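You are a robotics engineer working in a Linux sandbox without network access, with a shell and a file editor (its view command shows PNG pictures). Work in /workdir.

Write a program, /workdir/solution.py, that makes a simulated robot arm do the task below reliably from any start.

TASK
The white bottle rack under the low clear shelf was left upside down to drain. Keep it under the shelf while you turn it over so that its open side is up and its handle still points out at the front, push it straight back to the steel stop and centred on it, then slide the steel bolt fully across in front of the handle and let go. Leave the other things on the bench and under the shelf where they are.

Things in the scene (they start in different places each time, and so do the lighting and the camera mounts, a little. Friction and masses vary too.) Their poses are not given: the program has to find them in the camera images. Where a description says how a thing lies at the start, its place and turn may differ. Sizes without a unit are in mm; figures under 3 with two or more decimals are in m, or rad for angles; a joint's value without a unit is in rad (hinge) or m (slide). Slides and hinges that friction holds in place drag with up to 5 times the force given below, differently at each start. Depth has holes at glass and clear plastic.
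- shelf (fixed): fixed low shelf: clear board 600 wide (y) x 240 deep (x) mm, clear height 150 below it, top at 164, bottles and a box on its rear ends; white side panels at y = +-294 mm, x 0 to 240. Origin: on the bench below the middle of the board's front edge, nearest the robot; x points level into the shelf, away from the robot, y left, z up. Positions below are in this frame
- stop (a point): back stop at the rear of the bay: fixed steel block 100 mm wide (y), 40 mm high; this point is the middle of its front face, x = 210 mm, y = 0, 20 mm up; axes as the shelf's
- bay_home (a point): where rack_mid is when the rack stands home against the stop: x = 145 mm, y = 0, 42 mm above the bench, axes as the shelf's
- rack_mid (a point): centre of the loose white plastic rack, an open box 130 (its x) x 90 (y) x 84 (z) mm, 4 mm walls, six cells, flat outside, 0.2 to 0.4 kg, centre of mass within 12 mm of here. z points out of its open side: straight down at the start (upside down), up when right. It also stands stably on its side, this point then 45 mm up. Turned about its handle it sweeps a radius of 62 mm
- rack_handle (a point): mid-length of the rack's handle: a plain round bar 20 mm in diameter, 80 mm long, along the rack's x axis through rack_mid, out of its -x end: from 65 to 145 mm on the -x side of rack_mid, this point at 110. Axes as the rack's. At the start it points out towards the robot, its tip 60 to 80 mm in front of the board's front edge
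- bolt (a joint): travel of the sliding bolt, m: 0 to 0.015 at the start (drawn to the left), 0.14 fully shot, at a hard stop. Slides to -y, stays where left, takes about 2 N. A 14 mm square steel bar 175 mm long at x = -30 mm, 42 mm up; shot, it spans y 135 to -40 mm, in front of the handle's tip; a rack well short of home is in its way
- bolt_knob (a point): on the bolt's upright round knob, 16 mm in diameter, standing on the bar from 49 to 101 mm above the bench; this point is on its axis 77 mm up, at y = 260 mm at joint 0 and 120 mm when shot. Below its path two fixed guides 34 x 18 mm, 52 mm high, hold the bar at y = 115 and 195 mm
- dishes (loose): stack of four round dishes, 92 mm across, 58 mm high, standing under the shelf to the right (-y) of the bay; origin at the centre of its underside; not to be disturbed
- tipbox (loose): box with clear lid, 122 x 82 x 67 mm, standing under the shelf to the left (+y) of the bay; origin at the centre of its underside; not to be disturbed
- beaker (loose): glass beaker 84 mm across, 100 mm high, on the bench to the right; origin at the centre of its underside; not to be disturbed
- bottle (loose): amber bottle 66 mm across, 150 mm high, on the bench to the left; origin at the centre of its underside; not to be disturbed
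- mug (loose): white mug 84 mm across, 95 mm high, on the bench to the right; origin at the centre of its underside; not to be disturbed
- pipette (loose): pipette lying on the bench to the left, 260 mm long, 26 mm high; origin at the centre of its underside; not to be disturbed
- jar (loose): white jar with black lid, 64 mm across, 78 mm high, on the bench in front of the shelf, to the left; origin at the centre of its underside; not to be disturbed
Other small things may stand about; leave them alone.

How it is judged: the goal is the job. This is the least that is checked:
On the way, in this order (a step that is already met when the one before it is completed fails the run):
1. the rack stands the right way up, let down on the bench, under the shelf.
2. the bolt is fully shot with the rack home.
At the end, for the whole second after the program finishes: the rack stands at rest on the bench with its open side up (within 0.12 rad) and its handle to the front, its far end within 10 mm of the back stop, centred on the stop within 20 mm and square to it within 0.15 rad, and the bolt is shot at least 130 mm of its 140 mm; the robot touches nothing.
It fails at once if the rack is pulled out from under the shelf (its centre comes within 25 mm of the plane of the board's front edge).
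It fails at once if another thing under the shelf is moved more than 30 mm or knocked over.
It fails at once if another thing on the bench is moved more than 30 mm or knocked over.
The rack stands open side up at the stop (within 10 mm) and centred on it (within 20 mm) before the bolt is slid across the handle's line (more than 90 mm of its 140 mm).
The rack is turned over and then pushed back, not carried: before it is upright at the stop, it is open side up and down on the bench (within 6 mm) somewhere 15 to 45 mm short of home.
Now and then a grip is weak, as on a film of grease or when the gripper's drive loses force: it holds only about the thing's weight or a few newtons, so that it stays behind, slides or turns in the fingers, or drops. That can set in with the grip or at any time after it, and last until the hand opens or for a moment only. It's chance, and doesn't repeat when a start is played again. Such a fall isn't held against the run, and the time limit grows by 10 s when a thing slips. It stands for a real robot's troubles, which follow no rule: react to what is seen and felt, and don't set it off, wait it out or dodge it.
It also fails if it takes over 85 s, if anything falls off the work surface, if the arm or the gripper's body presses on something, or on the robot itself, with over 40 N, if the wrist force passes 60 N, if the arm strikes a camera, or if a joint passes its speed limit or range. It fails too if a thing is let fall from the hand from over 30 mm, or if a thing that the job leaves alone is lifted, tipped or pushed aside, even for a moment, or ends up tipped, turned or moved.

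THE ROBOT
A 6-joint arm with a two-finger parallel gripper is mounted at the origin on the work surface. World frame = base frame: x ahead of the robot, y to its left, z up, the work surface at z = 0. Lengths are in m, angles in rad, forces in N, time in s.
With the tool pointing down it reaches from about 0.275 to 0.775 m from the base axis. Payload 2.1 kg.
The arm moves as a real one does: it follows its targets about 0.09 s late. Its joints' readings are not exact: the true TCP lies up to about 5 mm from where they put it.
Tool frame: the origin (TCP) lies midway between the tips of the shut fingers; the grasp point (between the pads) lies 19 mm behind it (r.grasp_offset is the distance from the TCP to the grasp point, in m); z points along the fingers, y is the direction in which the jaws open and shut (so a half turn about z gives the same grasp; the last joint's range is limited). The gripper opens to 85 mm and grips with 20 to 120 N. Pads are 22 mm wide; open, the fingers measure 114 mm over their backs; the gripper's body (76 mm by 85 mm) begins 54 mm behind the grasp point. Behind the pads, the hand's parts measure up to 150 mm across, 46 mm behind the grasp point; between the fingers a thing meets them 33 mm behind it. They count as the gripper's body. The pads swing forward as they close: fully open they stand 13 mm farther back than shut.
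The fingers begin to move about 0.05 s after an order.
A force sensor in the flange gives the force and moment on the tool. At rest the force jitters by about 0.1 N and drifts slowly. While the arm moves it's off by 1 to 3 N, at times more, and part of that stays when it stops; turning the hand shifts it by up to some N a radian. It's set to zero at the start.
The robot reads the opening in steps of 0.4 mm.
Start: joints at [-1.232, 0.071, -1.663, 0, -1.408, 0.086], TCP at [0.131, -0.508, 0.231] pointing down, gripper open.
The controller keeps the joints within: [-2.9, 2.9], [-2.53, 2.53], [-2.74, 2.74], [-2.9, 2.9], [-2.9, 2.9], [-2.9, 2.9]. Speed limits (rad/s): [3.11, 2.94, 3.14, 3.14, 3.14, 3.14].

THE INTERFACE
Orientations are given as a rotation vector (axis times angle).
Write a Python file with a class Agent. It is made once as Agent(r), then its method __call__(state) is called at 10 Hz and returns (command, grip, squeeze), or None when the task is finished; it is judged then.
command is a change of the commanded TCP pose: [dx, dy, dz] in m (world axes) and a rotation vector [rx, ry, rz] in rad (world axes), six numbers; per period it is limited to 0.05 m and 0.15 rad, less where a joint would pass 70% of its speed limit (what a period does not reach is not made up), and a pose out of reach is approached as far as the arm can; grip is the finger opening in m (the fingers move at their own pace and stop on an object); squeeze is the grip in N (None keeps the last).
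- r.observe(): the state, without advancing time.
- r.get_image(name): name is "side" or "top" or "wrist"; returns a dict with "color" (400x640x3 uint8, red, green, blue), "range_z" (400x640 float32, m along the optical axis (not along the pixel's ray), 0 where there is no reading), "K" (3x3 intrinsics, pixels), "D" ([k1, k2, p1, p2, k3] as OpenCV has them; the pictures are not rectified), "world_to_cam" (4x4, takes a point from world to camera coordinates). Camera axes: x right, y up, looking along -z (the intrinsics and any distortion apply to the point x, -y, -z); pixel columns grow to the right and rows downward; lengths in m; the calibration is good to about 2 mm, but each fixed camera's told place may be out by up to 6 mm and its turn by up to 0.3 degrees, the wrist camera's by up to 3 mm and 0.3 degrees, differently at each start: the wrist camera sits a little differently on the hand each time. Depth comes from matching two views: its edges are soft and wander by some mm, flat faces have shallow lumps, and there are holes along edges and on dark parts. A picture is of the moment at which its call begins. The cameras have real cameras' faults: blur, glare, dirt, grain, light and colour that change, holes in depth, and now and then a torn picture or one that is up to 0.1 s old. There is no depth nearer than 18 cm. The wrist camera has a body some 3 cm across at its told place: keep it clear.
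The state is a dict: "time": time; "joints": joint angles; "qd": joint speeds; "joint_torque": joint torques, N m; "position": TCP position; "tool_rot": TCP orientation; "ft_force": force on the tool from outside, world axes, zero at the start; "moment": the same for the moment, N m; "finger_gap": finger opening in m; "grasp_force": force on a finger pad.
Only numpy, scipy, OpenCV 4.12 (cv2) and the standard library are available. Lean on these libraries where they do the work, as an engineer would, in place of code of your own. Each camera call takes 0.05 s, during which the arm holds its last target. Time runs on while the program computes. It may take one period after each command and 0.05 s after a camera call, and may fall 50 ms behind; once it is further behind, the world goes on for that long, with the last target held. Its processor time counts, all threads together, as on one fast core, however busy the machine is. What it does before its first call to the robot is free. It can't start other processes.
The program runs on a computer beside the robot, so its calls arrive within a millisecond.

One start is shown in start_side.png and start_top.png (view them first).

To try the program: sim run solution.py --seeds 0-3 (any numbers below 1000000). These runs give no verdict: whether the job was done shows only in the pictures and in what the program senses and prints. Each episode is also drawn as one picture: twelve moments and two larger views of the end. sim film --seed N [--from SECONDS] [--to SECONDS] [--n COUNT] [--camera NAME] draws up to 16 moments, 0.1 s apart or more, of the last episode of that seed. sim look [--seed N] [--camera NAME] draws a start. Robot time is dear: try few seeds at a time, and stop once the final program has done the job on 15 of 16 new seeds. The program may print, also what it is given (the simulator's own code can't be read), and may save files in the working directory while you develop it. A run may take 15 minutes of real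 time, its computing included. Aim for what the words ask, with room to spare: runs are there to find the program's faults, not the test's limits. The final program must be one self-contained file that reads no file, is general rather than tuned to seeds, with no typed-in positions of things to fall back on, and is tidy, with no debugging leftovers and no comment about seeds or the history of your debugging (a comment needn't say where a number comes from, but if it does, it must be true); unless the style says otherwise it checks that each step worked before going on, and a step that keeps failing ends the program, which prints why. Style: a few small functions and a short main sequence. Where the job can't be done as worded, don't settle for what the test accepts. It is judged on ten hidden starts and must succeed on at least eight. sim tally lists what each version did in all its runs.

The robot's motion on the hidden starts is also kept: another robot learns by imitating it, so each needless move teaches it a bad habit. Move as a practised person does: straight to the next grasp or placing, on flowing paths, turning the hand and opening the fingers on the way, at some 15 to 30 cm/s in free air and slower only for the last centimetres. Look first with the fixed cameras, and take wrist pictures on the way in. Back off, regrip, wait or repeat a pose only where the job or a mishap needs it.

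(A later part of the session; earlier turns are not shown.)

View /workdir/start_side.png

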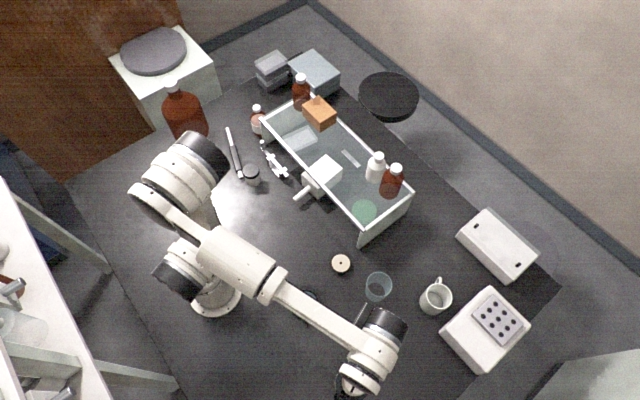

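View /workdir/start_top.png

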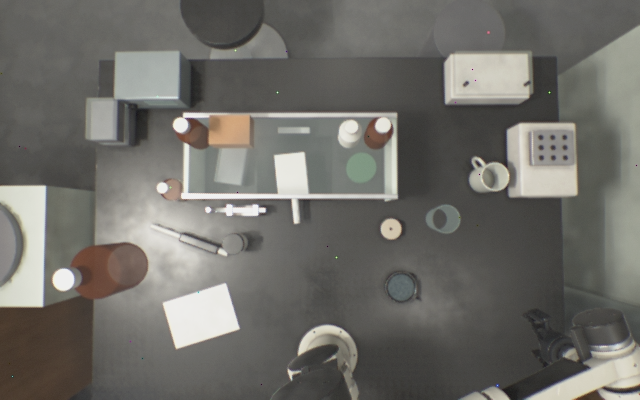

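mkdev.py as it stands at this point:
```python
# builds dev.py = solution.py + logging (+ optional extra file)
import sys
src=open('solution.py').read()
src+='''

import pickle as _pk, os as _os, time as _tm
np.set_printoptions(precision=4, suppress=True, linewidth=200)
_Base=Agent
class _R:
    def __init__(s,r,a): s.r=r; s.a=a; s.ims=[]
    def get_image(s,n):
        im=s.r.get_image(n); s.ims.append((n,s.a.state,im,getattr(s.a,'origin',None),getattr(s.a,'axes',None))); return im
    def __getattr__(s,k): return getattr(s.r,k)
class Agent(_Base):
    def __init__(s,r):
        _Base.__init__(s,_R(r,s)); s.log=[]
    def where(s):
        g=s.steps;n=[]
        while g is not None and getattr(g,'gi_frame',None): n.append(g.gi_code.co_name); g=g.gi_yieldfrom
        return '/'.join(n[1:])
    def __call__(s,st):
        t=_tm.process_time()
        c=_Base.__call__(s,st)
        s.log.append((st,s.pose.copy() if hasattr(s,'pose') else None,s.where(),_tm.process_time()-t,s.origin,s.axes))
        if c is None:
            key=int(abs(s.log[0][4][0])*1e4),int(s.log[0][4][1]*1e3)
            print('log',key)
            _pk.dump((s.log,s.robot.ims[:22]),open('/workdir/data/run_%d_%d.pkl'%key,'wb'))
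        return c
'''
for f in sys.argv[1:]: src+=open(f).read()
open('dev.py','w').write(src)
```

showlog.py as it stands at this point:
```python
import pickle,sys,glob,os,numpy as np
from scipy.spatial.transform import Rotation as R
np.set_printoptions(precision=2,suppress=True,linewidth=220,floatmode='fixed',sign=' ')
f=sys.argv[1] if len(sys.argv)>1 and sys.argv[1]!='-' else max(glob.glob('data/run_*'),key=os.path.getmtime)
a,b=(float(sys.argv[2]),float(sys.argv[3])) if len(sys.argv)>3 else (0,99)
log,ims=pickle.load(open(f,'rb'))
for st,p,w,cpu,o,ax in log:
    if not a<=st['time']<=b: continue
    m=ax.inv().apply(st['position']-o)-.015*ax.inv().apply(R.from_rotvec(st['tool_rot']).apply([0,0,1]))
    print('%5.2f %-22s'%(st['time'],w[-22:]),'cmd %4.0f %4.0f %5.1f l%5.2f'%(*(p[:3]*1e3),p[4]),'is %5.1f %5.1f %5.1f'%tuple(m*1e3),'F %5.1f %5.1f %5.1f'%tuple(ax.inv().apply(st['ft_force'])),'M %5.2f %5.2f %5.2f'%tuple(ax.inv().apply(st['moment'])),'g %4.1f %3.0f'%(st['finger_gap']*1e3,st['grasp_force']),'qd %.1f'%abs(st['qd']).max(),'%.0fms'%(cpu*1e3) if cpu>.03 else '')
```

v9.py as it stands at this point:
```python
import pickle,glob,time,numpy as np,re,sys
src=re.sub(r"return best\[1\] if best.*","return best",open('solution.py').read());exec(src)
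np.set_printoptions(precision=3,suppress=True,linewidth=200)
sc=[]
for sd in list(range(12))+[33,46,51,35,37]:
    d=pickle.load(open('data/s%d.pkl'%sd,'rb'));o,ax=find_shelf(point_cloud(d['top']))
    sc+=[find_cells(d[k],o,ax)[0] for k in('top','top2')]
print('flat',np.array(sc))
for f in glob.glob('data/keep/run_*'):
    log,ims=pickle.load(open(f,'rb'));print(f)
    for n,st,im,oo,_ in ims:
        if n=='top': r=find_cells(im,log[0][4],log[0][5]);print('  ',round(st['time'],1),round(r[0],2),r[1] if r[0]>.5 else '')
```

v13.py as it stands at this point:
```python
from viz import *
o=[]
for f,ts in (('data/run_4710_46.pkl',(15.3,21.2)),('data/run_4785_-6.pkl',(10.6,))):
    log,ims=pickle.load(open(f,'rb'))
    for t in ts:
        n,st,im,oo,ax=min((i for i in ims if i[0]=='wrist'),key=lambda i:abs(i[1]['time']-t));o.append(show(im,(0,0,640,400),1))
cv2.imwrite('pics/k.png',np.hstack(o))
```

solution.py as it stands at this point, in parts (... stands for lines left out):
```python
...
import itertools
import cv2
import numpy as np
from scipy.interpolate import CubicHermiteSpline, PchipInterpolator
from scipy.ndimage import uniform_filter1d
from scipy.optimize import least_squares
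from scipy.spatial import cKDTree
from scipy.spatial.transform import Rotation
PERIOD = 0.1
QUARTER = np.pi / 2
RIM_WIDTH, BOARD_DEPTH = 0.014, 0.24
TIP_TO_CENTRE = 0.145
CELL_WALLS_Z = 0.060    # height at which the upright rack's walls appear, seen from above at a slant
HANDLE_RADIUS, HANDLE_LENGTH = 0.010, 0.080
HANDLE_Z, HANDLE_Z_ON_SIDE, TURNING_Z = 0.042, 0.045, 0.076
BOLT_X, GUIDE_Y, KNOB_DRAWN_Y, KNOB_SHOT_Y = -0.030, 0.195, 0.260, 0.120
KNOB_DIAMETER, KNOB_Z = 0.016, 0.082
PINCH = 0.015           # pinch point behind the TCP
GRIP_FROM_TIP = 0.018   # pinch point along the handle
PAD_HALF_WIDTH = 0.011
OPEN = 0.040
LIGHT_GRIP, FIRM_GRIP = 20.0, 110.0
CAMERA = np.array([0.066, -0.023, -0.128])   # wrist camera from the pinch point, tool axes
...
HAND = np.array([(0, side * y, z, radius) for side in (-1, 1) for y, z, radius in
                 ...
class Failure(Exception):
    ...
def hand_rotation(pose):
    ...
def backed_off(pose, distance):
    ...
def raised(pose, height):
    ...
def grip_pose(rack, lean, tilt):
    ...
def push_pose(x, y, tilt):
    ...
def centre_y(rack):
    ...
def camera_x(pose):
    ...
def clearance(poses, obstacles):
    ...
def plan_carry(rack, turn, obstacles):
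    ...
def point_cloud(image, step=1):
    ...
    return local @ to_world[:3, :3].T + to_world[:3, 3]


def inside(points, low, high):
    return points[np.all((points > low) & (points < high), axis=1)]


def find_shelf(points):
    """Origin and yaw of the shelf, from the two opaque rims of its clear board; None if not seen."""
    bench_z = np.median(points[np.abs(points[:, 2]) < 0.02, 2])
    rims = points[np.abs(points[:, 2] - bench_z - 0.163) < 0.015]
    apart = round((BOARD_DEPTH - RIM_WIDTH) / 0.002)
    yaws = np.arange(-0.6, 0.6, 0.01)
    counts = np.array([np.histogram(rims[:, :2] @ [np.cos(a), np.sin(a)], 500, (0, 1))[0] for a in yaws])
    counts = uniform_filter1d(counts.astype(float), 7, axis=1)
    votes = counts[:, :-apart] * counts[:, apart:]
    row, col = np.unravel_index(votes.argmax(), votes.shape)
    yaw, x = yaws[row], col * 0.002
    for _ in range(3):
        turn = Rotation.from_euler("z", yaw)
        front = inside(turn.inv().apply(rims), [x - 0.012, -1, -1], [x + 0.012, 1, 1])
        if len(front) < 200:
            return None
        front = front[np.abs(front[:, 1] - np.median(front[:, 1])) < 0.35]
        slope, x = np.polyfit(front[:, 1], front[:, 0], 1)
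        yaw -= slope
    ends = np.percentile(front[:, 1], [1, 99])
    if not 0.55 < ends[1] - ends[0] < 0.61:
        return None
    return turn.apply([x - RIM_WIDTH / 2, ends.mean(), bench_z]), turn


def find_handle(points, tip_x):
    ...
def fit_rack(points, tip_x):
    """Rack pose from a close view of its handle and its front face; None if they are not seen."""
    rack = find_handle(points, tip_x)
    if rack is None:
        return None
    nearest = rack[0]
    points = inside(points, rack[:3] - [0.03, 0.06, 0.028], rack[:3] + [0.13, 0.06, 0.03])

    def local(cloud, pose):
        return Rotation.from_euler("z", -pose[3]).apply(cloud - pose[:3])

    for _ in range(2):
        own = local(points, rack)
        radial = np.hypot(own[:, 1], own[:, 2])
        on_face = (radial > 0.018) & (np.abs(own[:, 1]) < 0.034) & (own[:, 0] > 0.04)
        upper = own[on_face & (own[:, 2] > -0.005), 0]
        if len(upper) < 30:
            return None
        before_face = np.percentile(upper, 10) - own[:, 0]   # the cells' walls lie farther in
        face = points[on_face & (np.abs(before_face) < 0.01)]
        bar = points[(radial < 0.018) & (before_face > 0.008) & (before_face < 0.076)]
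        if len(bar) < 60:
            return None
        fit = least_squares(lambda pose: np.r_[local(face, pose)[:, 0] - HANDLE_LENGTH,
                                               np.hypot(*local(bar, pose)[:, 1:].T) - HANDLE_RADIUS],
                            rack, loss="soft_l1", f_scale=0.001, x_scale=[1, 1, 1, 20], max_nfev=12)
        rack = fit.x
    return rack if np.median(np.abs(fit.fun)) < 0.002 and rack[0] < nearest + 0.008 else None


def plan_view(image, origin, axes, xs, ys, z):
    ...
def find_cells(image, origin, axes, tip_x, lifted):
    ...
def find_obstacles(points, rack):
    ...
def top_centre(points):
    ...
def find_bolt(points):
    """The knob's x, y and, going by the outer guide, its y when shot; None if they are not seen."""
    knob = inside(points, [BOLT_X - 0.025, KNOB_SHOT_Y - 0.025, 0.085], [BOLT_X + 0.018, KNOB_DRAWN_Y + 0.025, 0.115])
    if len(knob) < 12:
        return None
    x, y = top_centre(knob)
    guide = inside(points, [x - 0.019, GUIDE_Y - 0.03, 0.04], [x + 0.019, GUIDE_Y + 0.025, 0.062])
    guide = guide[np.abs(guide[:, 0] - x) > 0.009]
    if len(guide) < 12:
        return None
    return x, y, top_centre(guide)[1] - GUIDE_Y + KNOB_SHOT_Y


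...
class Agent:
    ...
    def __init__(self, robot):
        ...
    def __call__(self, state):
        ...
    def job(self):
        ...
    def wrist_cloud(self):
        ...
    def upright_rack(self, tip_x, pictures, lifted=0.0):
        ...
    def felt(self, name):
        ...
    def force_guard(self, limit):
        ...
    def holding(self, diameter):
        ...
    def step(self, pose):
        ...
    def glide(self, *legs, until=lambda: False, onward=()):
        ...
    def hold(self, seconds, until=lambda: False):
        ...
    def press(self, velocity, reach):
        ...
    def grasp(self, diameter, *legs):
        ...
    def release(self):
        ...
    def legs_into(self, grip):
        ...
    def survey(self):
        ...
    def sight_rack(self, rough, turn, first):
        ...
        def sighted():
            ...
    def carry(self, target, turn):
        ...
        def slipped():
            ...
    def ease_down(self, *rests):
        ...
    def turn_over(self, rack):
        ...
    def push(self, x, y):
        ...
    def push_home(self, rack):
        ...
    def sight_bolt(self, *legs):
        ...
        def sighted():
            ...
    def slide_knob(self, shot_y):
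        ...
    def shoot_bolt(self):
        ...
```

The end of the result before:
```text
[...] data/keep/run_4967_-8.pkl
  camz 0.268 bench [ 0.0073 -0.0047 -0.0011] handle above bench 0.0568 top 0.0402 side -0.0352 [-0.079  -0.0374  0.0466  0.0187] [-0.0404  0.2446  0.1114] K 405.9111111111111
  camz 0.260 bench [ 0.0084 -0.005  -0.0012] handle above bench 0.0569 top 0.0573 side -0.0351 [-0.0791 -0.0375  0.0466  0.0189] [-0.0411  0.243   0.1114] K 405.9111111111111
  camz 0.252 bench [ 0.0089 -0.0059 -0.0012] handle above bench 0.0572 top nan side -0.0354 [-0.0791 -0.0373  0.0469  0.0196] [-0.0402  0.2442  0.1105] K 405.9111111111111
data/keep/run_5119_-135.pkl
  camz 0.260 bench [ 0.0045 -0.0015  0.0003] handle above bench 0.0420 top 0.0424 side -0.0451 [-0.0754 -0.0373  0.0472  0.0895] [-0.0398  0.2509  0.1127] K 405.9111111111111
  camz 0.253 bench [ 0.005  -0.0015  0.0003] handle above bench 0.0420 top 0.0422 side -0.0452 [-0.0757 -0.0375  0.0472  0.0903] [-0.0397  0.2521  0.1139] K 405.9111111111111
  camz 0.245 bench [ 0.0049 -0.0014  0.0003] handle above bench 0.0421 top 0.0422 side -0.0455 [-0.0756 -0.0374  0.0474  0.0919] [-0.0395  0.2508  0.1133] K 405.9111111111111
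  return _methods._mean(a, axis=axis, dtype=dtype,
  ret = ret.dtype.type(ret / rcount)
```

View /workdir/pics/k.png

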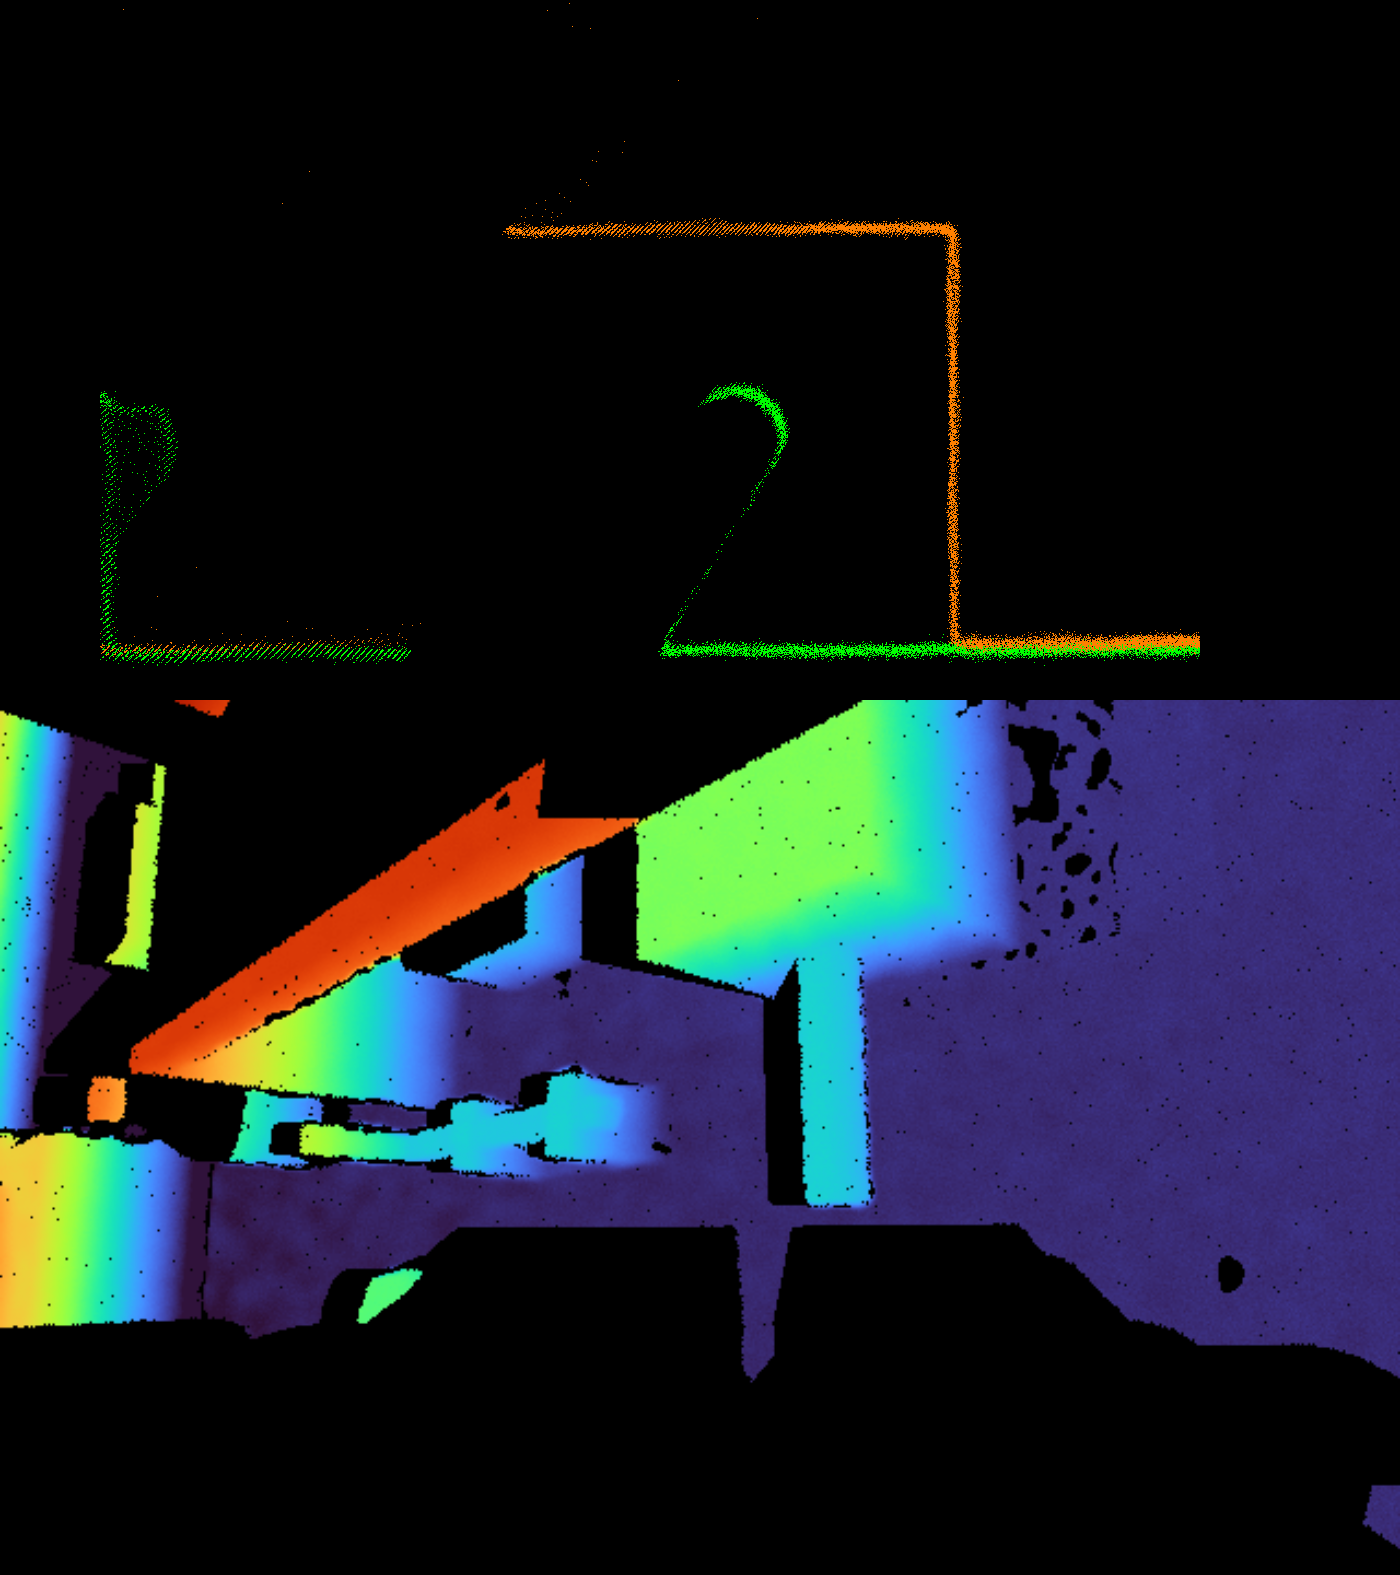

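```bash
cd /workdir; python3 - <<'E'
s=open('solution.py').read()
def rep(a,b):
    global s
    assert s.count(a)==1,a
    s=s.replace(a,b)
rep('''def find_shelf(points):''','''def bench_height(points):
    return np.median(points[np.abs(points[:, 2]) < 0.025, 2])


def find_shelf(points):''')
rep("bench_z = np.median(points[np.abs(points[:, 2]) < 0.02, 2])","bench_z = bench_height(points)")
rep('''    rack = find_handle(points, tip_x)
    if rack is None:
        return None
    nearest''','''    bench = np.array([0, 0, bench_height(points), 0])
    points = points - bench[:3]
    rack = find_handle(points, tip_x)
    if rack is None:
        return None
    nearest''')
rep('''    return rack if np.median(np.abs(fit.fun)) < 0.002 and rack[0] < nearest + 0.008 else None
''','''    sound = (np.median(np.abs(fit.fun)) < 0.002 and rack[0] < nearest + 0.008
             and HANDLE_Z - 0.004 < rack[2] < HANDLE_Z_ON_SIDE + 0.004)
    return rack + bench if sound else None
''')
rep('''    knob = inside(points, [BOLT_X''','''    points = points - [0, 0, bench_height(points)]
    knob = inside(points, [BOLT_X''')
open('solution.py','w').write(s)
E
cat > v18.py <<'E'
from solution import *
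import pickle,glob
np.set_printoptions(precision=4,suppress=True,linewidth=200)
rng=np.random.default_rng(0)
for f in sorted(glob.glob('data/keep/run_*')):
    log,ims=pickle.load(open(f,'rb'));print(f)
    for n,st,im,oo,ax in [i for i in ims if i[0]=='wrist']:
        c=ax.inv().apply(point_cloud(im,2)-oo);r=fit_rack(c,-.07)
        if r is None: print('  %.1f none'%st['time'],find_bolt(c) is not None);continue
        e=[];bad=0;nb=0
        for k in range(25):
            d=rng.uniform(-1,1,3)*[.012,.012,.01];q=fit_rack(c+d,-.07);nb+=find_bolt(c+d) is None
            if q is None: bad+=1
            else: e.append(abs(q-r-np.r_[d,0]))
        print('  %.1f'%st['time'],r,'above %.4f'%(r[2]-bench_height(c)),'miss',bad,'nobolt',nb,np.max(e,0))
E
python3 v18.py
```

```text
data/keep/run_4710_46.pkl
  2.6 [-0.0658  0.0122  0.0355 -0.0395] above 0.0416 miss 0 nobolt 0 [0. 0. 0. 0.]
  2.8 [-0.0657  0.0119  0.0356 -0.0383] above 0.0416 miss 0 nobolt 0 [0.     0.     0.     0.0001]
  3.0 [-0.0655  0.0116  0.0356 -0.0323] above 0.0415 miss 0 nobolt 0 [0.     0.     0.     0.0001]
  16.1 [-0.0668  0.0013  0.045  -0.2369] above 0.0446 miss 0 nobolt 0 [0.     0.     0.     0.0001]
  16.2 [-0.0667  0.0015  0.0452 -0.239 ] above 0.0447 miss 0 nobolt 0 [0.     0.     0.     0.0001]
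  16.4 [-0.0667  0.0011  0.0453 -0.2332] above 0.0447 miss 0 nobolt 0 [0. 0. 0. 0.]
  27.4 none True
  27.6 none True
  32.5 none True
  32.7 none True
data/keep/run_4849_-37.pkl
  2.6 [-0.0752  0.0426  0.0349 -0.102 ] above 0.0414 miss 0 nobolt 0 [0. 0. 0. 0.]
  2.8 [-0.0752  0.0424  0.035  -0.0962] above 0.0413 miss 0 nobolt 0 [0.     0.     0.     0.0002]
  3.0 [-0.0749  0.0424  0.0351 -0.0982] above 0.0414 miss 0 nobolt 0 [0.     0.     0.     0.0001]
  9.8 [-0.0689  0.0557  0.0419 -0.3225] above 0.0414 miss 0 nobolt 0 [0. 0. 0. 0.]
  10.0 [-0.0688  0.0561  0.0419 -0.3309] above 0.0414 miss 0 nobolt 0 [0.     0.     0.     0.0003]
  10.2 [-0.0686  0.056   0.0422 -0.33  ] above 0.0416 miss 0 nobolt 0 [0.     0.     0.     0.0001]
  16.1 [-0.0667  0.0547  0.0413 -0.2781] above 0.0412 miss 0 nobolt 0 [0.     0.     0.     0.0001]
  16.3 [-0.0665  0.0547  0.0415 -0.2822] above 0.0412 miss 0 nobolt 0 [0.     0.     0.     0.0001]
  16.4 [-0.0666  0.0548  0.0416 -0.2817] above 0.0413 miss 0 nobolt 0 [0.     0.     0.     0.0001]
  40.7 none True
  40.9 none True
  45.8 none True
  46.0 none True
data/keep/run_4967_-8.pkl
  2.5 [-0.0792 -0.0271  0.0319  0.0143] above 0.0415 miss 0 nobolt 2 [0.     0.     0.     0.0001]
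  2.7 [-0.0794 -0.0273  0.0319  0.0186] above 0.0415 miss 0 nobolt 2 [0.     0.     0.     0.0001]
  2.9 [-0.0792 -0.0271  0.032   0.0176] above 0.0416 miss 0 nobolt 4 [0.     0.     0.     0.0001]
  5.0 none True
  7.5 [-0.0705 -0.002   0.0274 -0.1243] above 0.0415 miss 0 nobolt 0 [0.     0.     0.     0.0001]
  7.7 [-0.0703 -0.002   0.0273 -0.1264] above 0.0415 miss 0 nobolt 0 [0.     0.     0.     0.0001]
  7.8 [-0.0702 -0.002   0.0272 -0.1308] above 0.0414 miss 0 nobolt 0 [0.     0.     0.     0.0001]
  9.9 none True
data/keep/run_5119_-135.pkl
  2.0 [-0.0754 -0.0372  0.0473  0.0887] above 0.0419 miss 0 nobolt 4 [0.     0.     0.     0.0002]
  2.2 [-0.0757 -0.0375  0.0472  0.0916] above 0.0418 miss 0 nobolt 0 [0.     0.     0.     0.0002]
  2.4 [-0.0756 -0.0375  0.0473  0.0919] above 0.0418 miss 0 nobolt 0 [0.     0.     0.     0.0002]
  7.7 [-0.0661 -0.0247  0.0419  0.0941] above 0.0419 miss 0 nobolt 0 [0.     0.     0.     0.0001]
  7.8 [-0.066  -0.0247  0.0419  0.0927] above 0.0418 miss 0 nobolt 0 [0. 0. 0. 0.]
  8.0 [-0.066  -0.0248  0.0421  0.0958] above 0.0419 miss 0 nobolt 0 [0.     0.     0.     0.0001]
  26.1 none True
  26.3 none True
  31.8 none True
  31.9 none True
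```

```bash
cd /workdir; sed -i 's/\[BOLT_X - 0.025, KNOB_SHOT_Y - 0.025, 0.085\], \[BOLT_X + 0.018, KNOB_DRAWN_Y + 0.025, 0.115\]/[BOLT_X - 0.03, KNOB_SHOT_Y - 0.025, 0.085], [BOLT_X + 0.018, KNOB_DRAWN_Y + 0.025, 0.115]/' solution.py; sim run solution.py --seeds 105
cat > ends.py <<'E'
import cv2,sys,glob,os,numpy as np
o=[]
for s in sys.argv[1:]:
    a=cv2.imread(max(glob.glob('pics/film_*_%s.png'%s),key=os.path.getmtime))[675:]
    b=np.hstack([cv2.resize(a[:,:600],(400,300)),cv2.resize(a[80:340,700:1100],(462,300),interpolation=cv2.INTER_CUBIC)]);cv2.putText(b,s,(410,25),0,.8,(0,255,255),2);o.append(b)
while len(o)%2:o.append(o[0]*0)
cv2.imwrite('pics/k.png',np.vstack([np.hstack(o[i:i+2]) for i in range(0,len(o),2)]))
E
python3 ends.py $(seq 100 107)
```

View /workdir/pics/k.png

```text
seed 105: ran (38.75 s)
  peaks (forces smoothed over 0.04 s; joint_speed as a share of its limit): {'wrist_N': 20.34, 'joint_speed': 0.57}
  printed:
    The rack was not held; looking at it again.
    The rack was not held; looking at it again.
seed 105 drawn, picture: /workdir/pics/film_46_105.png
1 run
```

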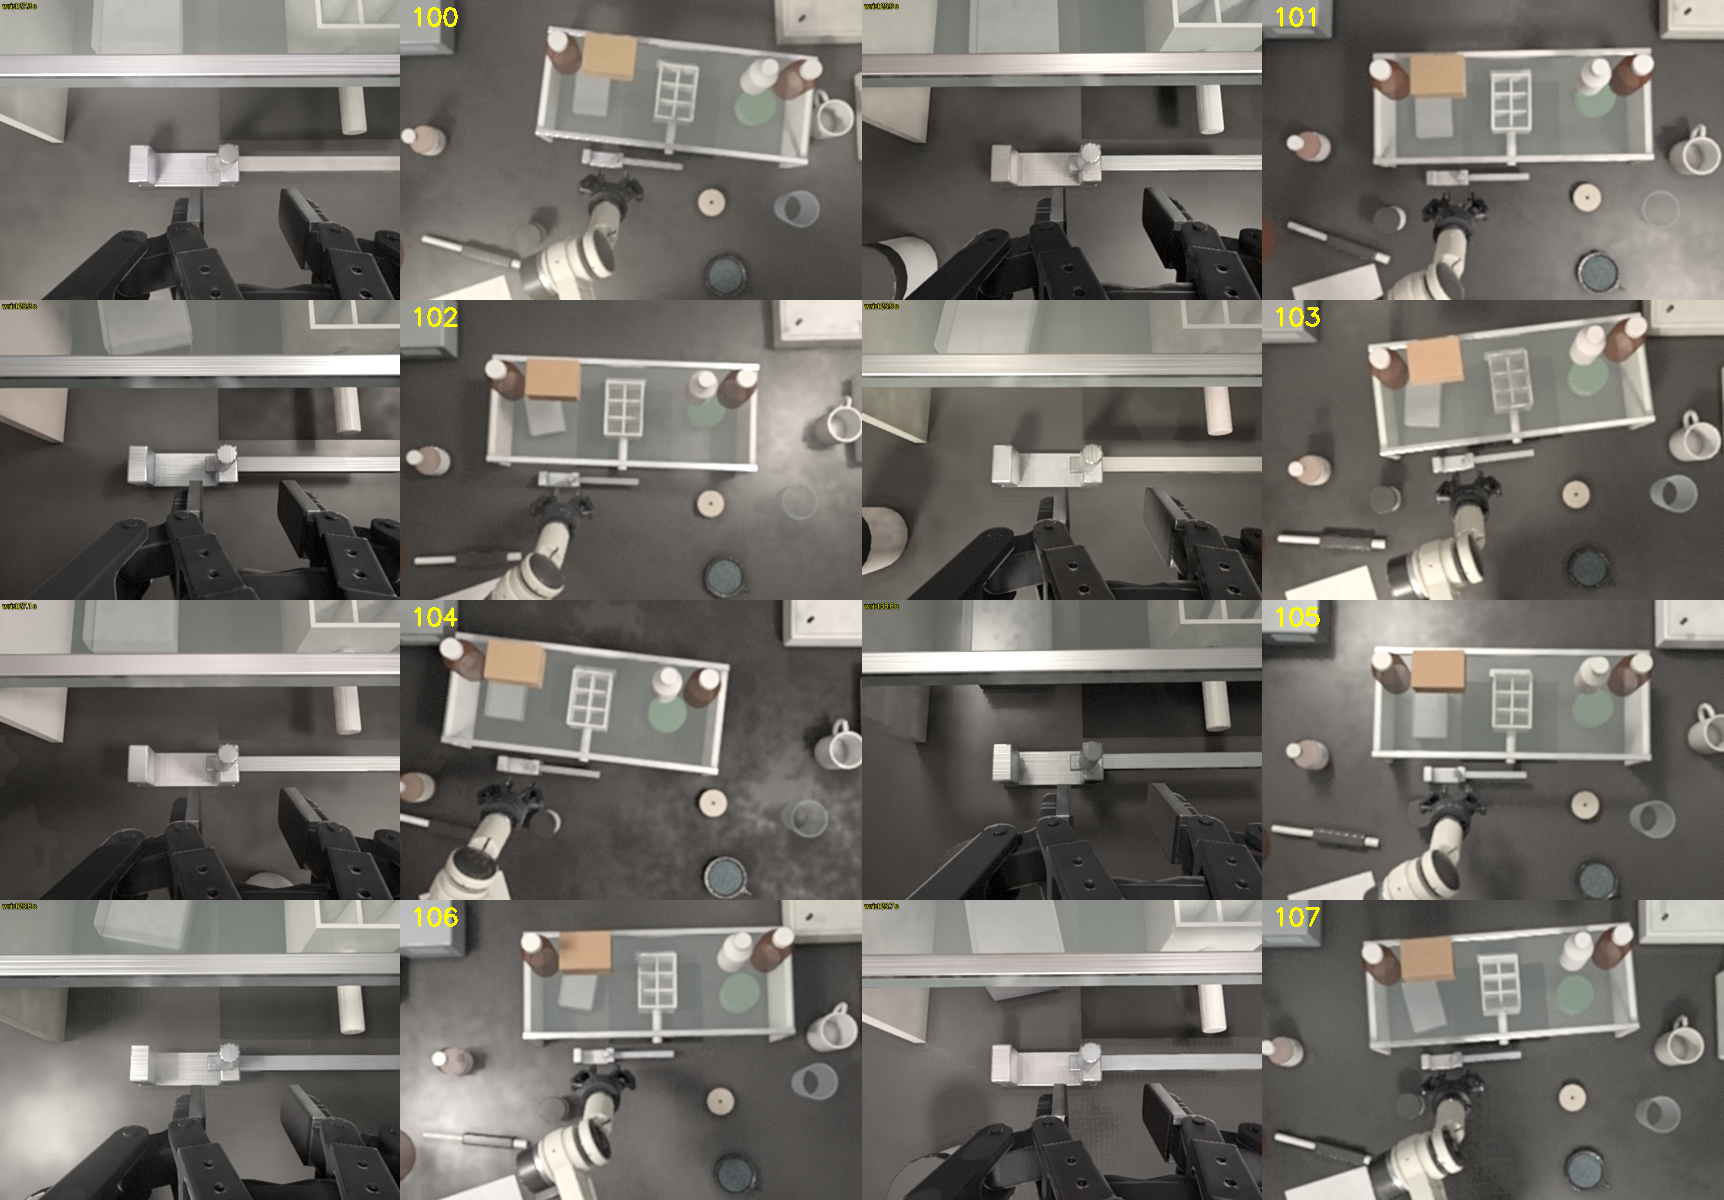

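```bash
cd /workdir; rm -f data/run_*; python3 mkdev.py extra_trace.py; sim run dev.py --seeds 105; python3 showlog.py - 3.9 15 | cut -c1-140; sim film --seed 105 --n 2 >/dev/null
```

```text
seed 105: ran (32.45 s)
  peaks (forces smoothed over 0.04 s; joint_speed as a share of its limit): {'wrist_N': 19.94, 'joint_speed': 0.57}
  printed:
         0.0 plan_carry (array([-0.0491, -0.0168,  0.042 ,  0.    , -0.7854,  0.41  ]), array([-0.0655,  0.    ,  0.045 ,  0.    ]))
         2.5 fit_rack [-0.0792 -0.0273  0.0318  0.0145]
         2.7 fit_rack [-0.0794 -0.0275  0.0319  0.0187]
         2.9 fit_rack [-0.0792 -0.0273  0.032   0.0176]
         2.9 plan_carry (array([-0.0505, -0.015 ,  0.042 ,  0.0176, -0.7854,  0.41  ]), array([-0.0655,  0.    ,  0.045 ,  0.    ]))
    The rack was not held; looking at it again.
         6.7 find_cells None
         6.7 find_cells None
         6.7 find_cells None
         6.7 plan_carry (array([-0.0505, -0.0146,  0.045 ,  0.0176, -0.7854,  0.41  ]), array([-0.0655,  0.    ,  0.042 ,  0.    ]))
         8.3 fit_rack [-0.0686 -0.0156  0.042   0.0428]
         8.5 fit_rack [-0.0685 -0.0153  0.042   0.0393]
         8.7 fit_rack [-0.0684 -0.0155  0.0421  0.0433]
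         8.7 plan_carry (array([-0.0505, -0.0147,  0.042 ,  0.0428, -0.7854,  0.41  ]), array([-0.0655,  0.    ,  0.045 ,  0.    ]))
        12.9 find_cells None
        13.8 press True went [ 0.      0.     -0.0039] at [-0.0475  0.      0.0461]
        13.9 find_cells None
        13.9 plan_carry (array([-0.0475,  0.    ,  0.045 ,  0.    , -0.7854,  0.41  ]), array([-0.0655,  0.    ,  0.042 ,  0.    ]))
        19.2 find_cells [-0.075  0.     0.042 -0.   ]
        20.1 press True went [ 0.      0.     -0.0039] at [-0.0475 -0.      0.0431]
        20.2 find_cells [-0.073 -0.002  0.042 -0.   ]
        24.5 press True went [0.0104 0.     0.    ] at [-0.0098 -0.      0.049 ]
        24.6 find_cells [-0.001 -0.004  0.042 -0.   ]
        29.9 press True went [ 0.     -0.0052  0.    ] at [-0.0268  0.1217  0.082 ]
    log (4967, -8)
seed 105 drawn, picture: /workdir/pics/film_47_105.png
1 run
 3.90 turn_over/grasp/glide  cmd  -53  -18  45.1 l-0.79 is -57.9 -27.6  54.0 F  -4.6  -4.6  -0.6 M -0.34  0.24 -0.30 g 40.0   0 qd 0.2 
 4.00 turn_over/grasp/glide  cmd  -51  -16  42.6 l-0.79 is -54.9 -22.2  48.9 F  -4.6  -4.3  -1.3 M -0.35  0.23 -0.30 g 40.0   0 qd 0.1 
 4.10 turn_over/grasp/glide  cmd  -50  -15  42.0 l-0.79 is -52.6 -17.9  44.9 F  -4.7  -4.2  -1.5 M -0.35  0.23 -0.30 g 40.0   0 qd 0.1 
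 4.20 _over/grasp/hold/glide cmd  -50  -15  42.0 l-0.79 is -51.4 -15.4  42.6 F  -4.5  -4.5  -1.4 M -0.33  0.23 -0.30 g 40.0   0 qd 0.0 
 4.30 _over/grasp/hold/glide cmd  -50  -15  42.0 l-0.79 is -50.9 -14.9  42.1 F  -4.8  -4.0  -1.4 M -0.33  0.24 -0.31 g 34.0   0 qd 0.0 
 4.40 _over/carry/hold/glide cmd  -50  -15  42.0 l-0.79 is -50.8 -14.7  42.2 F  -7.8  -2.0   0.4 M -0.12  0.39  0.23 g 19.5  14 qd 0.0 
 4.50 turn_over/carry/glide  cmd  -50  -15  43.5 l-0.78 is -50.8 -14.7  42.3 F  -9.6  -4.8   7.0 M  0.63  0.06  0.27 g 16.6 107 qd 0.0 
 4.60 turn_over/carry/glide  cmd  -50  -15  47.3 l-0.76 is -50.5 -14.8  42.7 F  -6.7  -2.8   2.4 M  0.33  0.28  0.09 g 16.6 107 qd 0.1 
 4.70 turn_over/carry/glide  cmd  -50  -14  52.8 l-0.72 is -50.3 -15.6  43.6 F  -3.5  -3.7  -3.1 M -0.44  0.16 -0.34 g 17.3  86 qd 0.2 
 4.80 /carry/ease_down/glide cmd  -50  -14  54.6 l-0.71 is -50.7 -15.4  47.3 F  -4.2  -4.0  -3.0 M -0.56  0.37 -0.44 g 19.1  23 qd 0.4 
 4.90 /carry/ease_down/glide cmd  -50  -14  55.0 l-0.71 is -50.1 -14.7  53.2 F  -4.4  -3.5  -3.8 M -0.55  0.64 -0.33 g 19.1  24 qd 0.3 
 5.00 /carry/ease_down/glide cmd  -50  -14  54.1 l-0.72 is -49.4 -14.5  56.3 F  -4.2  -3.7  -3.8 M -0.58  0.66 -0.33 g 19.1  24 qd 0.1 
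 5.10 /carry/ease_down/glide cmd  -50  -14  52.4 l-0.73 is -49.9 -14.4  55.7 F  -4.0  -3.4  -3.5 M -0.47  0.54 -0.30 g 19.1  23 qd 0.0 
 5.20 /carry/ease_down/glide cmd  -50  -15  50.2 l-0.74 is -50.8 -14.1  53.7 F  -4.6  -3.4  -2.2 M -0.38  0.37 -0.26 g 19.1  23 qd 0.1 
 5.30 /carry/ease_down/glide cmd  -50  -15  47.7 l-0.75 is -50.9 -14.2  51.8 F  -6.1  -4.0  -1.6 M -0.28  0.35 -0.10 g 19.1  23 qd 0.2 
 5.40 /carry/ease_down/glide cmd  -50  -15  45.4 l-0.77 is -50.8 -14.6  49.6 F  -6.8  -3.9  -0.8 M -0.19  0.22  0.01 g 19.1  23 qd 0.2 
 5.50 /carry/ease_down/glide cmd  -50  -15  43.4 l-0.78 is -50.7 -14.8  47.2 F  -6.4  -3.4  -0.4 M -0.24  0.04 -0.03 g 19.1  23 qd 0.2 
 5.60 /carry/ease_down/glide cmd  -50  -15  42.2 l-0.78 is -50.7 -15.0  44.9 F  -6.3  -2.9  -0.6 M -0.27  0.06  0.01 g 19.1  24 qd 0.2 
 5.70 /carry/ease_down/glide cmd  -50  -15  42.0 l-0.79 is -50.7 -15.0  43.2 F  -8.4  -4.9   7.7 M  0.51 -0.21  0.16 g 19.1  25 qd 0.1 
 5.80 ver/release/hold/glide cmd  -50  -15  42.0 l-0.79 is -50.7 -14.7  42.9 F -11.5  -3.4  10.4 M  1.01 -0.11  0.59 g 19.1  25 qd 0.0 
 5.90 ver/release/hold/glide cmd  -50  -15  42.0 l-0.79 is -50.4 -15.1  42.4 F  -4.3  -4.4  -1.0 M -0.37  0.23 -0.31 g 25.1   0 qd 0.0 
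 6.00 turn_over/glide        cmd  -52  -17  43.8 l-0.79 is -50.4 -15.2  42.2 F  -4.8  -4.2  -0.9 M -0.35  0.23 -0.30 g 39.3   0 qd 0.0 
 6.10 turn_over/glide        cmd  -54  -21  48.4 l-0.79 is -50.5 -15.5  42.4 F  -4.6  -3.8  -1.3 M -0.35  0.23 -0.30 g 40.0   0 qd 0.0 
 6.20 turn_over/glide        cmd  -58  -28  54.8 l-0.79 is -52.1 -17.5  44.5 F  -4.7  -3.5  -1.4 M -0.33  0.24 -0.26 g 40.0   0 qd 0.1 
 6.30 turn_over/glide        cmd  -62  -35  61.7 l-0.79 is -54.8 -22.5  49.6 F  -4.5  -3.2  -2.2 M -0.32  0.25 -0.27 g 40.0   0 qd 0.2 
 6.40 turn_over/glide        cmd  -66  -41  68.0 l-0.79 is -58.5 -29.3  56.3 F  -4.2  -3.5  -1.7 M -0.32  0.25 -0.27 g 40.0   0 qd 0.2 
 6.50 turn_over/glide        cmd  -69  -46  72.6 l-0.79 is -62.7 -36.2  63.0 F  -4.6  -4.4  -1.5 M -0.33  0.25 -0.27 g 40.0   0 qd 0.2 
 6.60 turn_over/glide        cmd  -70  -48  74.4 l-0.79 is -66.2 -42.4  69.0 F  -4.4  -4.2  -1.2 M -0.33  0.24 -0.27 g 40.0   0 qd 0.2 
 6.70 _over/sight_rack/glide cmd  -72  -52  79.1 l-0.79 is -68.5 -46.7  73.2 F  -4.3  -4.4  -1.1 M -0.32  0.24 -0.28 g 40.0   0 qd 0.1 85ms
 6.95 _over/sight_rack/glide cmd  -78  -61  88.1 l-0.79 is -70.9 -48.3  75.4 F  -4.1  -3.6  -1.5 M -0.34  0.26 -0.27 g 40.0   0 qd 0.1 
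 7.05 _over/sight_rack/glide cmd  -84  -72  99.6 l-0.79 is -74.1 -52.7  80.3 F  -4.4  -2.6  -1.1 M -0.35  0.24 -0.28 g 40.0   0 qd 0.2 
 7.15 _over/sight_rack/glide cmd  -91  -83 111.6 l-0.79 is -78.8 -62.1  90.0 F  -4.0  -4.4  -1.6 M -0.33  0.24 -0.28 g 40.0   0 qd 0.3 
 7.25 _over/sight_rack/glide cmd  -97  -93 122.2 l-0.79 is -84.8 -73.5 101.9 F  -4.3  -4.1  -1.4 M -0.33  0.23 -0.29 g 40.0   0 qd 0.4 
 7.35 _over/sight_rack/glide cmd -101 -100 129.3 l-0.79 is -91.2 -85.0 113.8 F  -3.9  -4.7  -1.1 M -0.33  0.23 -0.29 g 40.0   0 qd 0.3 
 7.45 _over/sight_rack/glide cmd -104 -105 134.1 l-0.79 is -96.7 -94.8 123.8 F  -4.3  -4.1   0.1 M -0.34  0.23 -0.28 g 40.0   0 qd 0.3 
 7.55 _over/sight_rack/glide cmd -106 -109 138.6 l-0.79 is -100.8 -101.4 130.5 F  -4.5  -3.7  -1.4 M -0.32  0.24 -0.28 g 40.0   0 qd 0.2 
 7.65 _over/sight_rack/glide cmd -109 -113 142.6 l-0.79 is -104.0 -105.6 135.0 F  -4.3  -3.2  -1.4 M -0.33  0.25 -0.27 g 40.0   0 qd 0.1 
 7.75 _over/sight_rack/glide cmd -111 -117 145.8 l-0.79 is -106.6 -109.7 139.2 F  -4.1  -3.6  -1.9 M -0.33  0.24 -0.28 g 40.0   0 qd 0.1 
 7.85 _over/sight_rack/glide cmd -112 -119 148.0 l-0.79 is -108.9 -113.7 143.1 F  -4.2  -4.1  -1.6 M -0.33  0.24 -0.28 g 40.0   0 qd 0.1 
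 7.95 _over/sight_rack/glide cmd -112 -120 148.8 l-0.79 is -110.7 -116.9 146.2 F  -4.3  -3.8  -1.6 M -0.33  0.24 -0.29 g 40.0   0 qd 0.1 
 8.05 _over/sight_rack/glide cmd -112 -119 147.8 l-0.79 is -111.8 -119.0 148.2 F  -4.3  -3.8  -1.4 M -0.32  0.23 -0.28 g 40.0   0 qd 0.0 
 8.15 _over/sight_rack/glide cmd -109 -114 143.7 l-0.79 is -112.2 -119.5 148.7 F  -4.7  -3.6  -1.4 M -0.34  0.24 -0.28 g 40.0   0 qd 0.0 
 8.25 _over/sight_rack/glide cmd -106 -108 137.3 l-0.79 is -111.3 -118.9 147.8 F  -5.1  -3.9  -1.7 M -0.34  0.24 -0.29 g 40.0   0 qd 0.1 
 8.35 _over/sight_rack/glide cmd -101 -100 129.3 l-0.79 is -108.5 -114.4 143.6 F  -4.8  -4.4  -1.3 M -0.35  0.22 -0.30 g 40.0   0 qd 0.2 
 8.50 _over/sight_rack/glide cmd  -96  -91 120.5 l-0.79 is -104.3 -106.2 135.7 F  -4.6  -4.3  -1.7 M -0.34  0.23 -0.29 g 40.0   0 qd 0.2 
 8.65 turn_over/grasp/glide  cmd  -90  -82 111.8 l-0.79 is -99.5 -97.9 127.5 F  -5.2  -4.4  -1.0 M -0.35  0.24 -0.31 g 40.0   0 qd 0.2 
 8.80 turn_over/grasp/glide  cmd  -85  -74 103.3 l-0.79 is -94.3 -89.0 118.7 F  -5.0  -4.8  -0.3 M -0.34  0.23 -0.31 g 40.0   0 qd 0.2 
 8.90 turn_over/grasp/glide  cmd  -81  -67  95.0 l-0.79 is -89.4 -81.8 111.1 F  -4.6  -3.6  -0.7 M -0.35  0.21 -0.30 g 40.0   0 qd 0.2 
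 9.00 turn_over/grasp/glide  cmd  -76  -59  87.2 l-0.79 is -84.7 -73.2 102.3 F  -4.7  -3.5  -1.9 M -0.34  0.22 -0.30 g 40.0   0 qd 0.2 
 9.10 turn_over/grasp/glide  cmd  -72  -53  79.9 l-0.79 is -80.0 -65.4  93.9 F  -4.4  -4.4  -1.0 M -0.35  0.22 -0.30 g 40.0   0 qd 0.2 
 9.20 turn_over/grasp/glide  cmd  -68  -46  73.3 l-0.79 is -75.6 -58.3  86.2 F  -4.5  -5.1  -1.0 M -0.35  0.22 -0.30 g 40.0   0 qd 0.2 
 9.30 turn_over/grasp/glide  cmd  -65  -41  67.4 l-0.79 is -71.6 -51.8  79.0 F  -5.0  -4.4  -0.7 M -0.36  0.21 -0.31 g 40.0   0 qd 0.2 
 9.40 turn_over/grasp/glide  cmd  -62  -35  61.6 l-0.79 is -67.9 -45.7  72.5 F  -3.7  -3.9  -1.0 M -0.35  0.23 -0.29 g 40.0   0 qd 0.2 
 9.50 turn_over/grasp/glide  cmd  -58  -29  55.8 l-0.79 is -64.5 -40.1  66.7 F  -4.2  -4.4  -1.1 M -0.35  0.21 -0.29 g 40.0   0 qd 0.2 
 9.60 turn_over/grasp/glide  cmd  -55  -23  50.4 l-0.79 is -61.1 -34.4  61.1 F  -4.9  -4.4  -1.3 M -0.35  0.21 -0.30 g 40.0   0 qd 0.2 
 9.70 turn_over/grasp/glide  cmd  -53  -19  45.9 l-0.79 is -57.8 -28.4  55.4 F  -3.9  -4.0  -1.1 M -0.35  0.21 -0.31 g 40.0   0 qd 0.2 
 9.80 turn_over/grasp/glide  cmd  -51  -16  43.0 l-0.79 is -54.9 -22.9  50.0 F  -4.4  -4.0  -0.8 M -0.34  0.23 -0.30 g 40.0   0 qd 0.1 
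 9.90 turn_over/grasp/glide  cmd  -50  -15  42.0 l-0.79 is -52.7 -18.4  45.7 F  -4.4  -4.4  -1.4 M -0.35  0.22 -0.30 g 40.0   0 qd 0.1 
10.00 _over/grasp/hold/glide cmd  -50  -15  42.0 l-0.79 is -51.2 -15.7  43.1 F  -4.4  -4.2  -1.3 M -0.34  0.23 -0.29 g 40.0   0 qd 0.0 
10.10 _over/grasp/hold/glide cmd  -50  -15  42.0 l-0.79 is -50.7 -14.8  42.2 F  -4.1  -3.8  -1.7 M -0.35  0.23 -0.28 g 34.0   0 qd 0.0 
10.20 _over/carry/hold/glide cmd  -50  -15  42.0 l-0.79 is -50.6 -14.7  42.3 F  -8.1  -1.9   1.6 M -0.06  0.38  0.23 g 19.5  14 qd 0.0 
10.30 turn_over/carry/glide  cmd  -50  -15  43.5 l-0.78 is -50.5 -14.7  42.5 F  -8.3  -5.1   6.6 M  0.47  0.01  0.12 g 16.6 107 qd 0.0 
10.40 turn_over/carry/glide  cmd  -50  -14  47.3 l-0.76 is -50.4 -14.7  42.7 F  -5.8  -3.0   2.6 M  0.30  0.10 -0.07 g 16.6 107 qd 0.1 
10.50 turn_over/carry/glide  cmd  -50  -14  52.8 l-0.72 is -50.7 -15.0  43.5 F  -3.8  -3.7  -2.5 M -0.29  0.20 -0.26 g 16.6 107 qd 0.2 
10.60 turn_over/carry/glide  cmd  -50  -14  59.0 l-0.68 is -51.2 -14.9  46.9 F  -4.6  -4.1  -4.5 M -0.72  0.81 -0.31 g 16.6 108 qd 0.4 
10.70 turn_over/carry/glide  cmd  -50  -13  65.2 l-0.63 is -51.1 -14.6  52.7 F  -5.2  -3.3  -5.0 M -0.70  0.82 -0.30 g 16.6 108 qd 0.5 
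10.80 turn_over/carry/glide  cmd  -50  -13  70.7 l-0.58 is -50.8 -14.2  59.2 F  -4.3  -3.9  -5.3 M -0.65  0.83 -0.27 g 16.6 108 qd 0.6 
10.90 turn_over/carry/glide  cmd  -50  -12  74.5 l-0.53 is -50.6 -13.8  65.6 F  -4.5  -4.1  -4.5 M -0.60  0.80 -0.28 g 16.6 108 qd 0.6 
11.00 turn_over/carry/glide  cmd  -50  -12  76.0 l-0.47 is -50.4 -13.2  71.0 F  -4.9  -3.2  -4.4 M -0.54  0.78 -0.27 g 16.6 108 qd 0.6 
11.10 turn_over/carry/glide  cmd  -50  -11  76.0 l-0.41 is -50.2 -12.7  74.8 F  -4.9  -2.9  -4.3 M -0.47  0.76 -0.26 g 16.6 108 qd 0.5 
11.20 turn_over/carry/glide  cmd  -50  -10  76.0 l-0.32 is -50.2 -12.4  76.0 F  -4.0  -3.0  -4.4 M -0.45  0.77 -0.25 g 16.6 108 qd 0.6 
11.30 turn_over/carry/glide  cmd  -49   -9  76.0 l-0.23 is -50.6 -12.3  75.4 F  -4.6  -3.6  -4.5 M -0.41  0.80 -0.26 g 16.6 108 qd 0.9 
11.40 turn_over/carry/glide  cmd  -49   -9  76.0 l-0.14 is -51.2 -12.1  74.8 F  -4.9  -3.4  -4.0 M -0.33  0.78 -0.24 g 16.6 108 qd 1.3 
11.50 turn_over/carry/glide  cmd  -49   -8  76.0 l-0.05 is -51.2 -10.8  75.2 F  -4.6  -2.3  -4.3 M -0.20  0.75 -0.19 g 16.6 108 qd 1.6 
11.60 turn_over/carry/glide  cmd  -49   -7  76.0 l 0.03 is -50.8  -9.3  75.9 F  -4.0  -2.0  -3.8 M -0.08  0.74 -0.16 g 16.6 108 qd 1.8 
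11.70 turn_over/carry/glide  cmd  -49   -6  76.0 l 0.11 is -50.5  -8.0  76.0 F  -4.4  -1.7  -4.1 M  0.01  0.74 -0.14 g 16.6 108 qd 1.8 
11.80 turn_over/carry/glide  cmd  -49   -6  76.0 l 0.18 is -50.3  -7.1  76.0 F  -4.6  -0.8  -4.5 M  0.09  0.74 -0.12 g 16.6 108 qd 1.7 
11.90 turn_over/carry/glide  cmd  -49   -5  76.0 l 0.26 is -49.6  -6.1  76.3 F  -4.7  -1.5  -4.5 M  0.17  0.72 -0.09 g 16.6 108 qd 1.6 
12.00 turn_over/carry/glide  cmd  -48   -4  76.0 l 0.34 is -49.2  -5.3  76.7 F  -4.1  -0.3  -5.5 M  0.24  0.75 -0.07 g 16.6 108 qd 1.5 
12.10 turn_over/carry/glide  cmd  -48   -3  76.0 l 0.42 is -49.0  -4.6  76.7 F  -4.0  -0.5  -5.3 M  0.32  0.76 -0.07 g 16.6 108 qd 1.3 
12.20 turn_over/carry/glide  cmd  -48   -3  76.0 l 0.49 is -49.0  -3.9  76.4 F  -5.1  -0.7  -5.3 M  0.39  0.71 -0.03 g 16.6 108 qd 1.2 
12.30 turn_over/carry/glide  cmd  -48   -2  75.2 l 0.56 is -49.5  -3.2  75.5 F  -4.9  -0.1  -5.8 M  0.48  0.77 -0.02 g 16.6 108 qd 0.9 
12.40 turn_over/carry/glide  cmd  -48   -1  73.6 l 0.63 is -49.2  -2.5  75.3 F  -4.4  -1.0  -5.9 M  0.52  0.74 -0.02 g 16.6 108 qd 0.8 
12.50 turn_over/carry/glide  cmd  -48   -1  71.4 l 0.70 is -48.8  -1.9  74.7 F  -4.6   0.0  -5.7 M  0.57  0.74  0.00 g 16.6 108 qd 0.7 
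12.60 turn_over/carry/glide  cmd  -48   -0  68.6 l 0.75 is -48.6  -1.2  73.0 F  -5.0   0.2  -5.8 M  0.63  0.75  0.02 g 16.6 108 qd 0.6 
12.70 turn_over/carry/glide  cmd  -48   -0  65.4 l 0.78 is -48.6  -0.5  70.3 F  -4.6   0.2  -6.3 M  0.68  0.77  0.05 g 16.6 108 qd 0.6 
12.80 turn_over/carry/glide  cmd  -48    0  63.0 l 0.79 is -48.6   0.0  67.0 F  -4.3   0.8  -6.2 M  0.72  0.78  0.06 g 16.6 108 qd 0.4 
12.90 turn_over/carry/glide  cmd  -47    0  60.3 l 0.79 is -48.7   0.3  63.6 F  -4.8   0.6  -6.6 M  0.76  0.81  0.07 g 16.6 108 qd 0.2 
13.05 turn_over/carry/glide  cmd  -47    0  57.3 l 0.79 is -48.0  -0.2  62.3 F  -4.6   0.2  -6.0 M  0.71  0.75  0.05 g 16.6 108 qd 0.1 
13.15 turn_over/carry/glide  cmd  -48    0  54.4 l 0.79 is -47.2  -0.2  61.1 F  -4.6   0.5  -6.3 M  0.71  0.74  0.09 g 16.6 108 qd 0.1 
13.25 turn_over/carry/glide  cmd  -48    0  51.8 l 0.79 is -47.4  -0.2  57.7 F  -4.3   0.2  -6.1 M  0.73  0.77  0.06 g 16.6 108 qd 0.1 
13.35 turn_over/carry/glide  cmd  -48    0  50.0 l 0.79 is -47.6  -0.0  54.4 F  -4.4   0.4  -6.2 M  0.73  0.77  0.07 g 16.6 108 qd 0.1 
13.45 ver/carry/_press/press cmd  -48    0  48.7 l 0.79 is -47.6  -0.1  51.9 F  -4.4  -0.0  -5.8 M  0.73  0.78  0.05 g 16.6 108 qd 0.1 
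13.55 ver/carry/_press/press cmd  -48    0  47.4 l 0.79 is -47.6  -0.2  50.2 F  -4.4   0.1  -5.8 M  0.73  0.78  0.06 g 16.6 108 qd 0.0 
13.65 ver/carry/_press/press cmd  -48    0  46.1 l 0.79 is -47.4  -0.2  48.9 F  -4.7  -0.2  -5.1 M  0.63  0.61 -0.04 g 16.6 108 qd 0.0 
13.75 ver/release/hold/glide cmd  -48    0  46.1 l 0.79 is -47.4  -0.3  47.7 F  -5.4  -0.5  -4.2 M  0.48  0.42 -0.17 g 16.6 108 qd 0.0 
13.85 ver/release/hold/glide cmd  -48    0  46.1 l 0.79 is -47.3  -0.2  46.7 F  -4.8   0.4  -3.2 M  0.38  0.15  0.07 g 22.7   0 qd 0.0 
13.95 turn_over/grasp/glide  cmd  -48    0  46.1 l 0.77 is -47.3  -0.1  46.6 F  -4.7   0.5  -2.8 M  0.37  0.15  0.07 g 37.5   0 qd 0.0 35ms
14.10 turn_over/grasp/glide  cmd  -48    0  46.1 l 0.73 is -46.8   0.3  46.3 F  -4.6   0.3  -3.1 M  0.39  0.13  0.08 g 40.0   0 qd 0.1 
14.20 turn_over/grasp/glide  cmd  -48    0  46.0 l 0.66 is -47.3   0.5  45.3 F  -4.6   0.6  -3.4 M  0.39  0.15  0.08 g 40.0   0 qd 0.3 
14.30 turn_over/grasp/glide  cmd  -48    0  46.0 l 0.58 is -47.7   0.3  45.0 F  -4.9   0.1  -3.1 M  0.38  0.15  0.06 g 40.0   0 qd 0.5 
14.40 turn_over/grasp/glide  cmd  -48    0  45.9 l 0.48 is -47.8   0.3  45.2 F  -4.4   0.4  -2.7 M  0.35  0.16  0.04 g 40.0   0 qd 0.7 
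14.50 turn_over/grasp/glide  cmd  -48    0  45.8 l 0.38 is -47.9   0.3  45.3 F  -4.5   0.0  -2.6 M  0.33  0.14  0.01 g 40.0   0 qd 0.8 
14.60 turn_over/grasp/glide  cmd  -48    0  45.8 l 0.30 is -47.8  -0.0  46.0 F  -5.1  -0.6  -2.4 M  0.27  0.11 -0.02 g 40.0   0 qd 1.0 
14.70 turn_over/grasp/glide  cmd  -48    0  45.7 l 0.21 is -47.5  -0.3  46.8 F  -5.0  -0.4  -1.8 M  0.25  0.11 -0.05 g 40.0   0 qd 1.2 
14.80 turn_over/grasp/glide  cmd  -48    0  45.6 l 0.14 is -47.4  -0.5  46.9 F  -4.0  -0.4  -2.2 M  0.20  0.13 -0.06 g 40.0   0 qd 1.3 
14.90 turn_over/grasp/glide  cmd  -48    0  45.6 l 0.07 is -48.2  -0.8  46.1 F  -4.6  -1.2  -1.9 M  0.16  0.14 -0.08 g 40.0   0 qd 1.5 
15.00 turn_over/grasp/glide  cmd  -48    0  45.5 l 0.00 is -48.4  -0.9  45.9 F  -3.9  -0.9  -2.3 M  0.13  0.15 -0.08 g 40.0   0 qd 1.6
```

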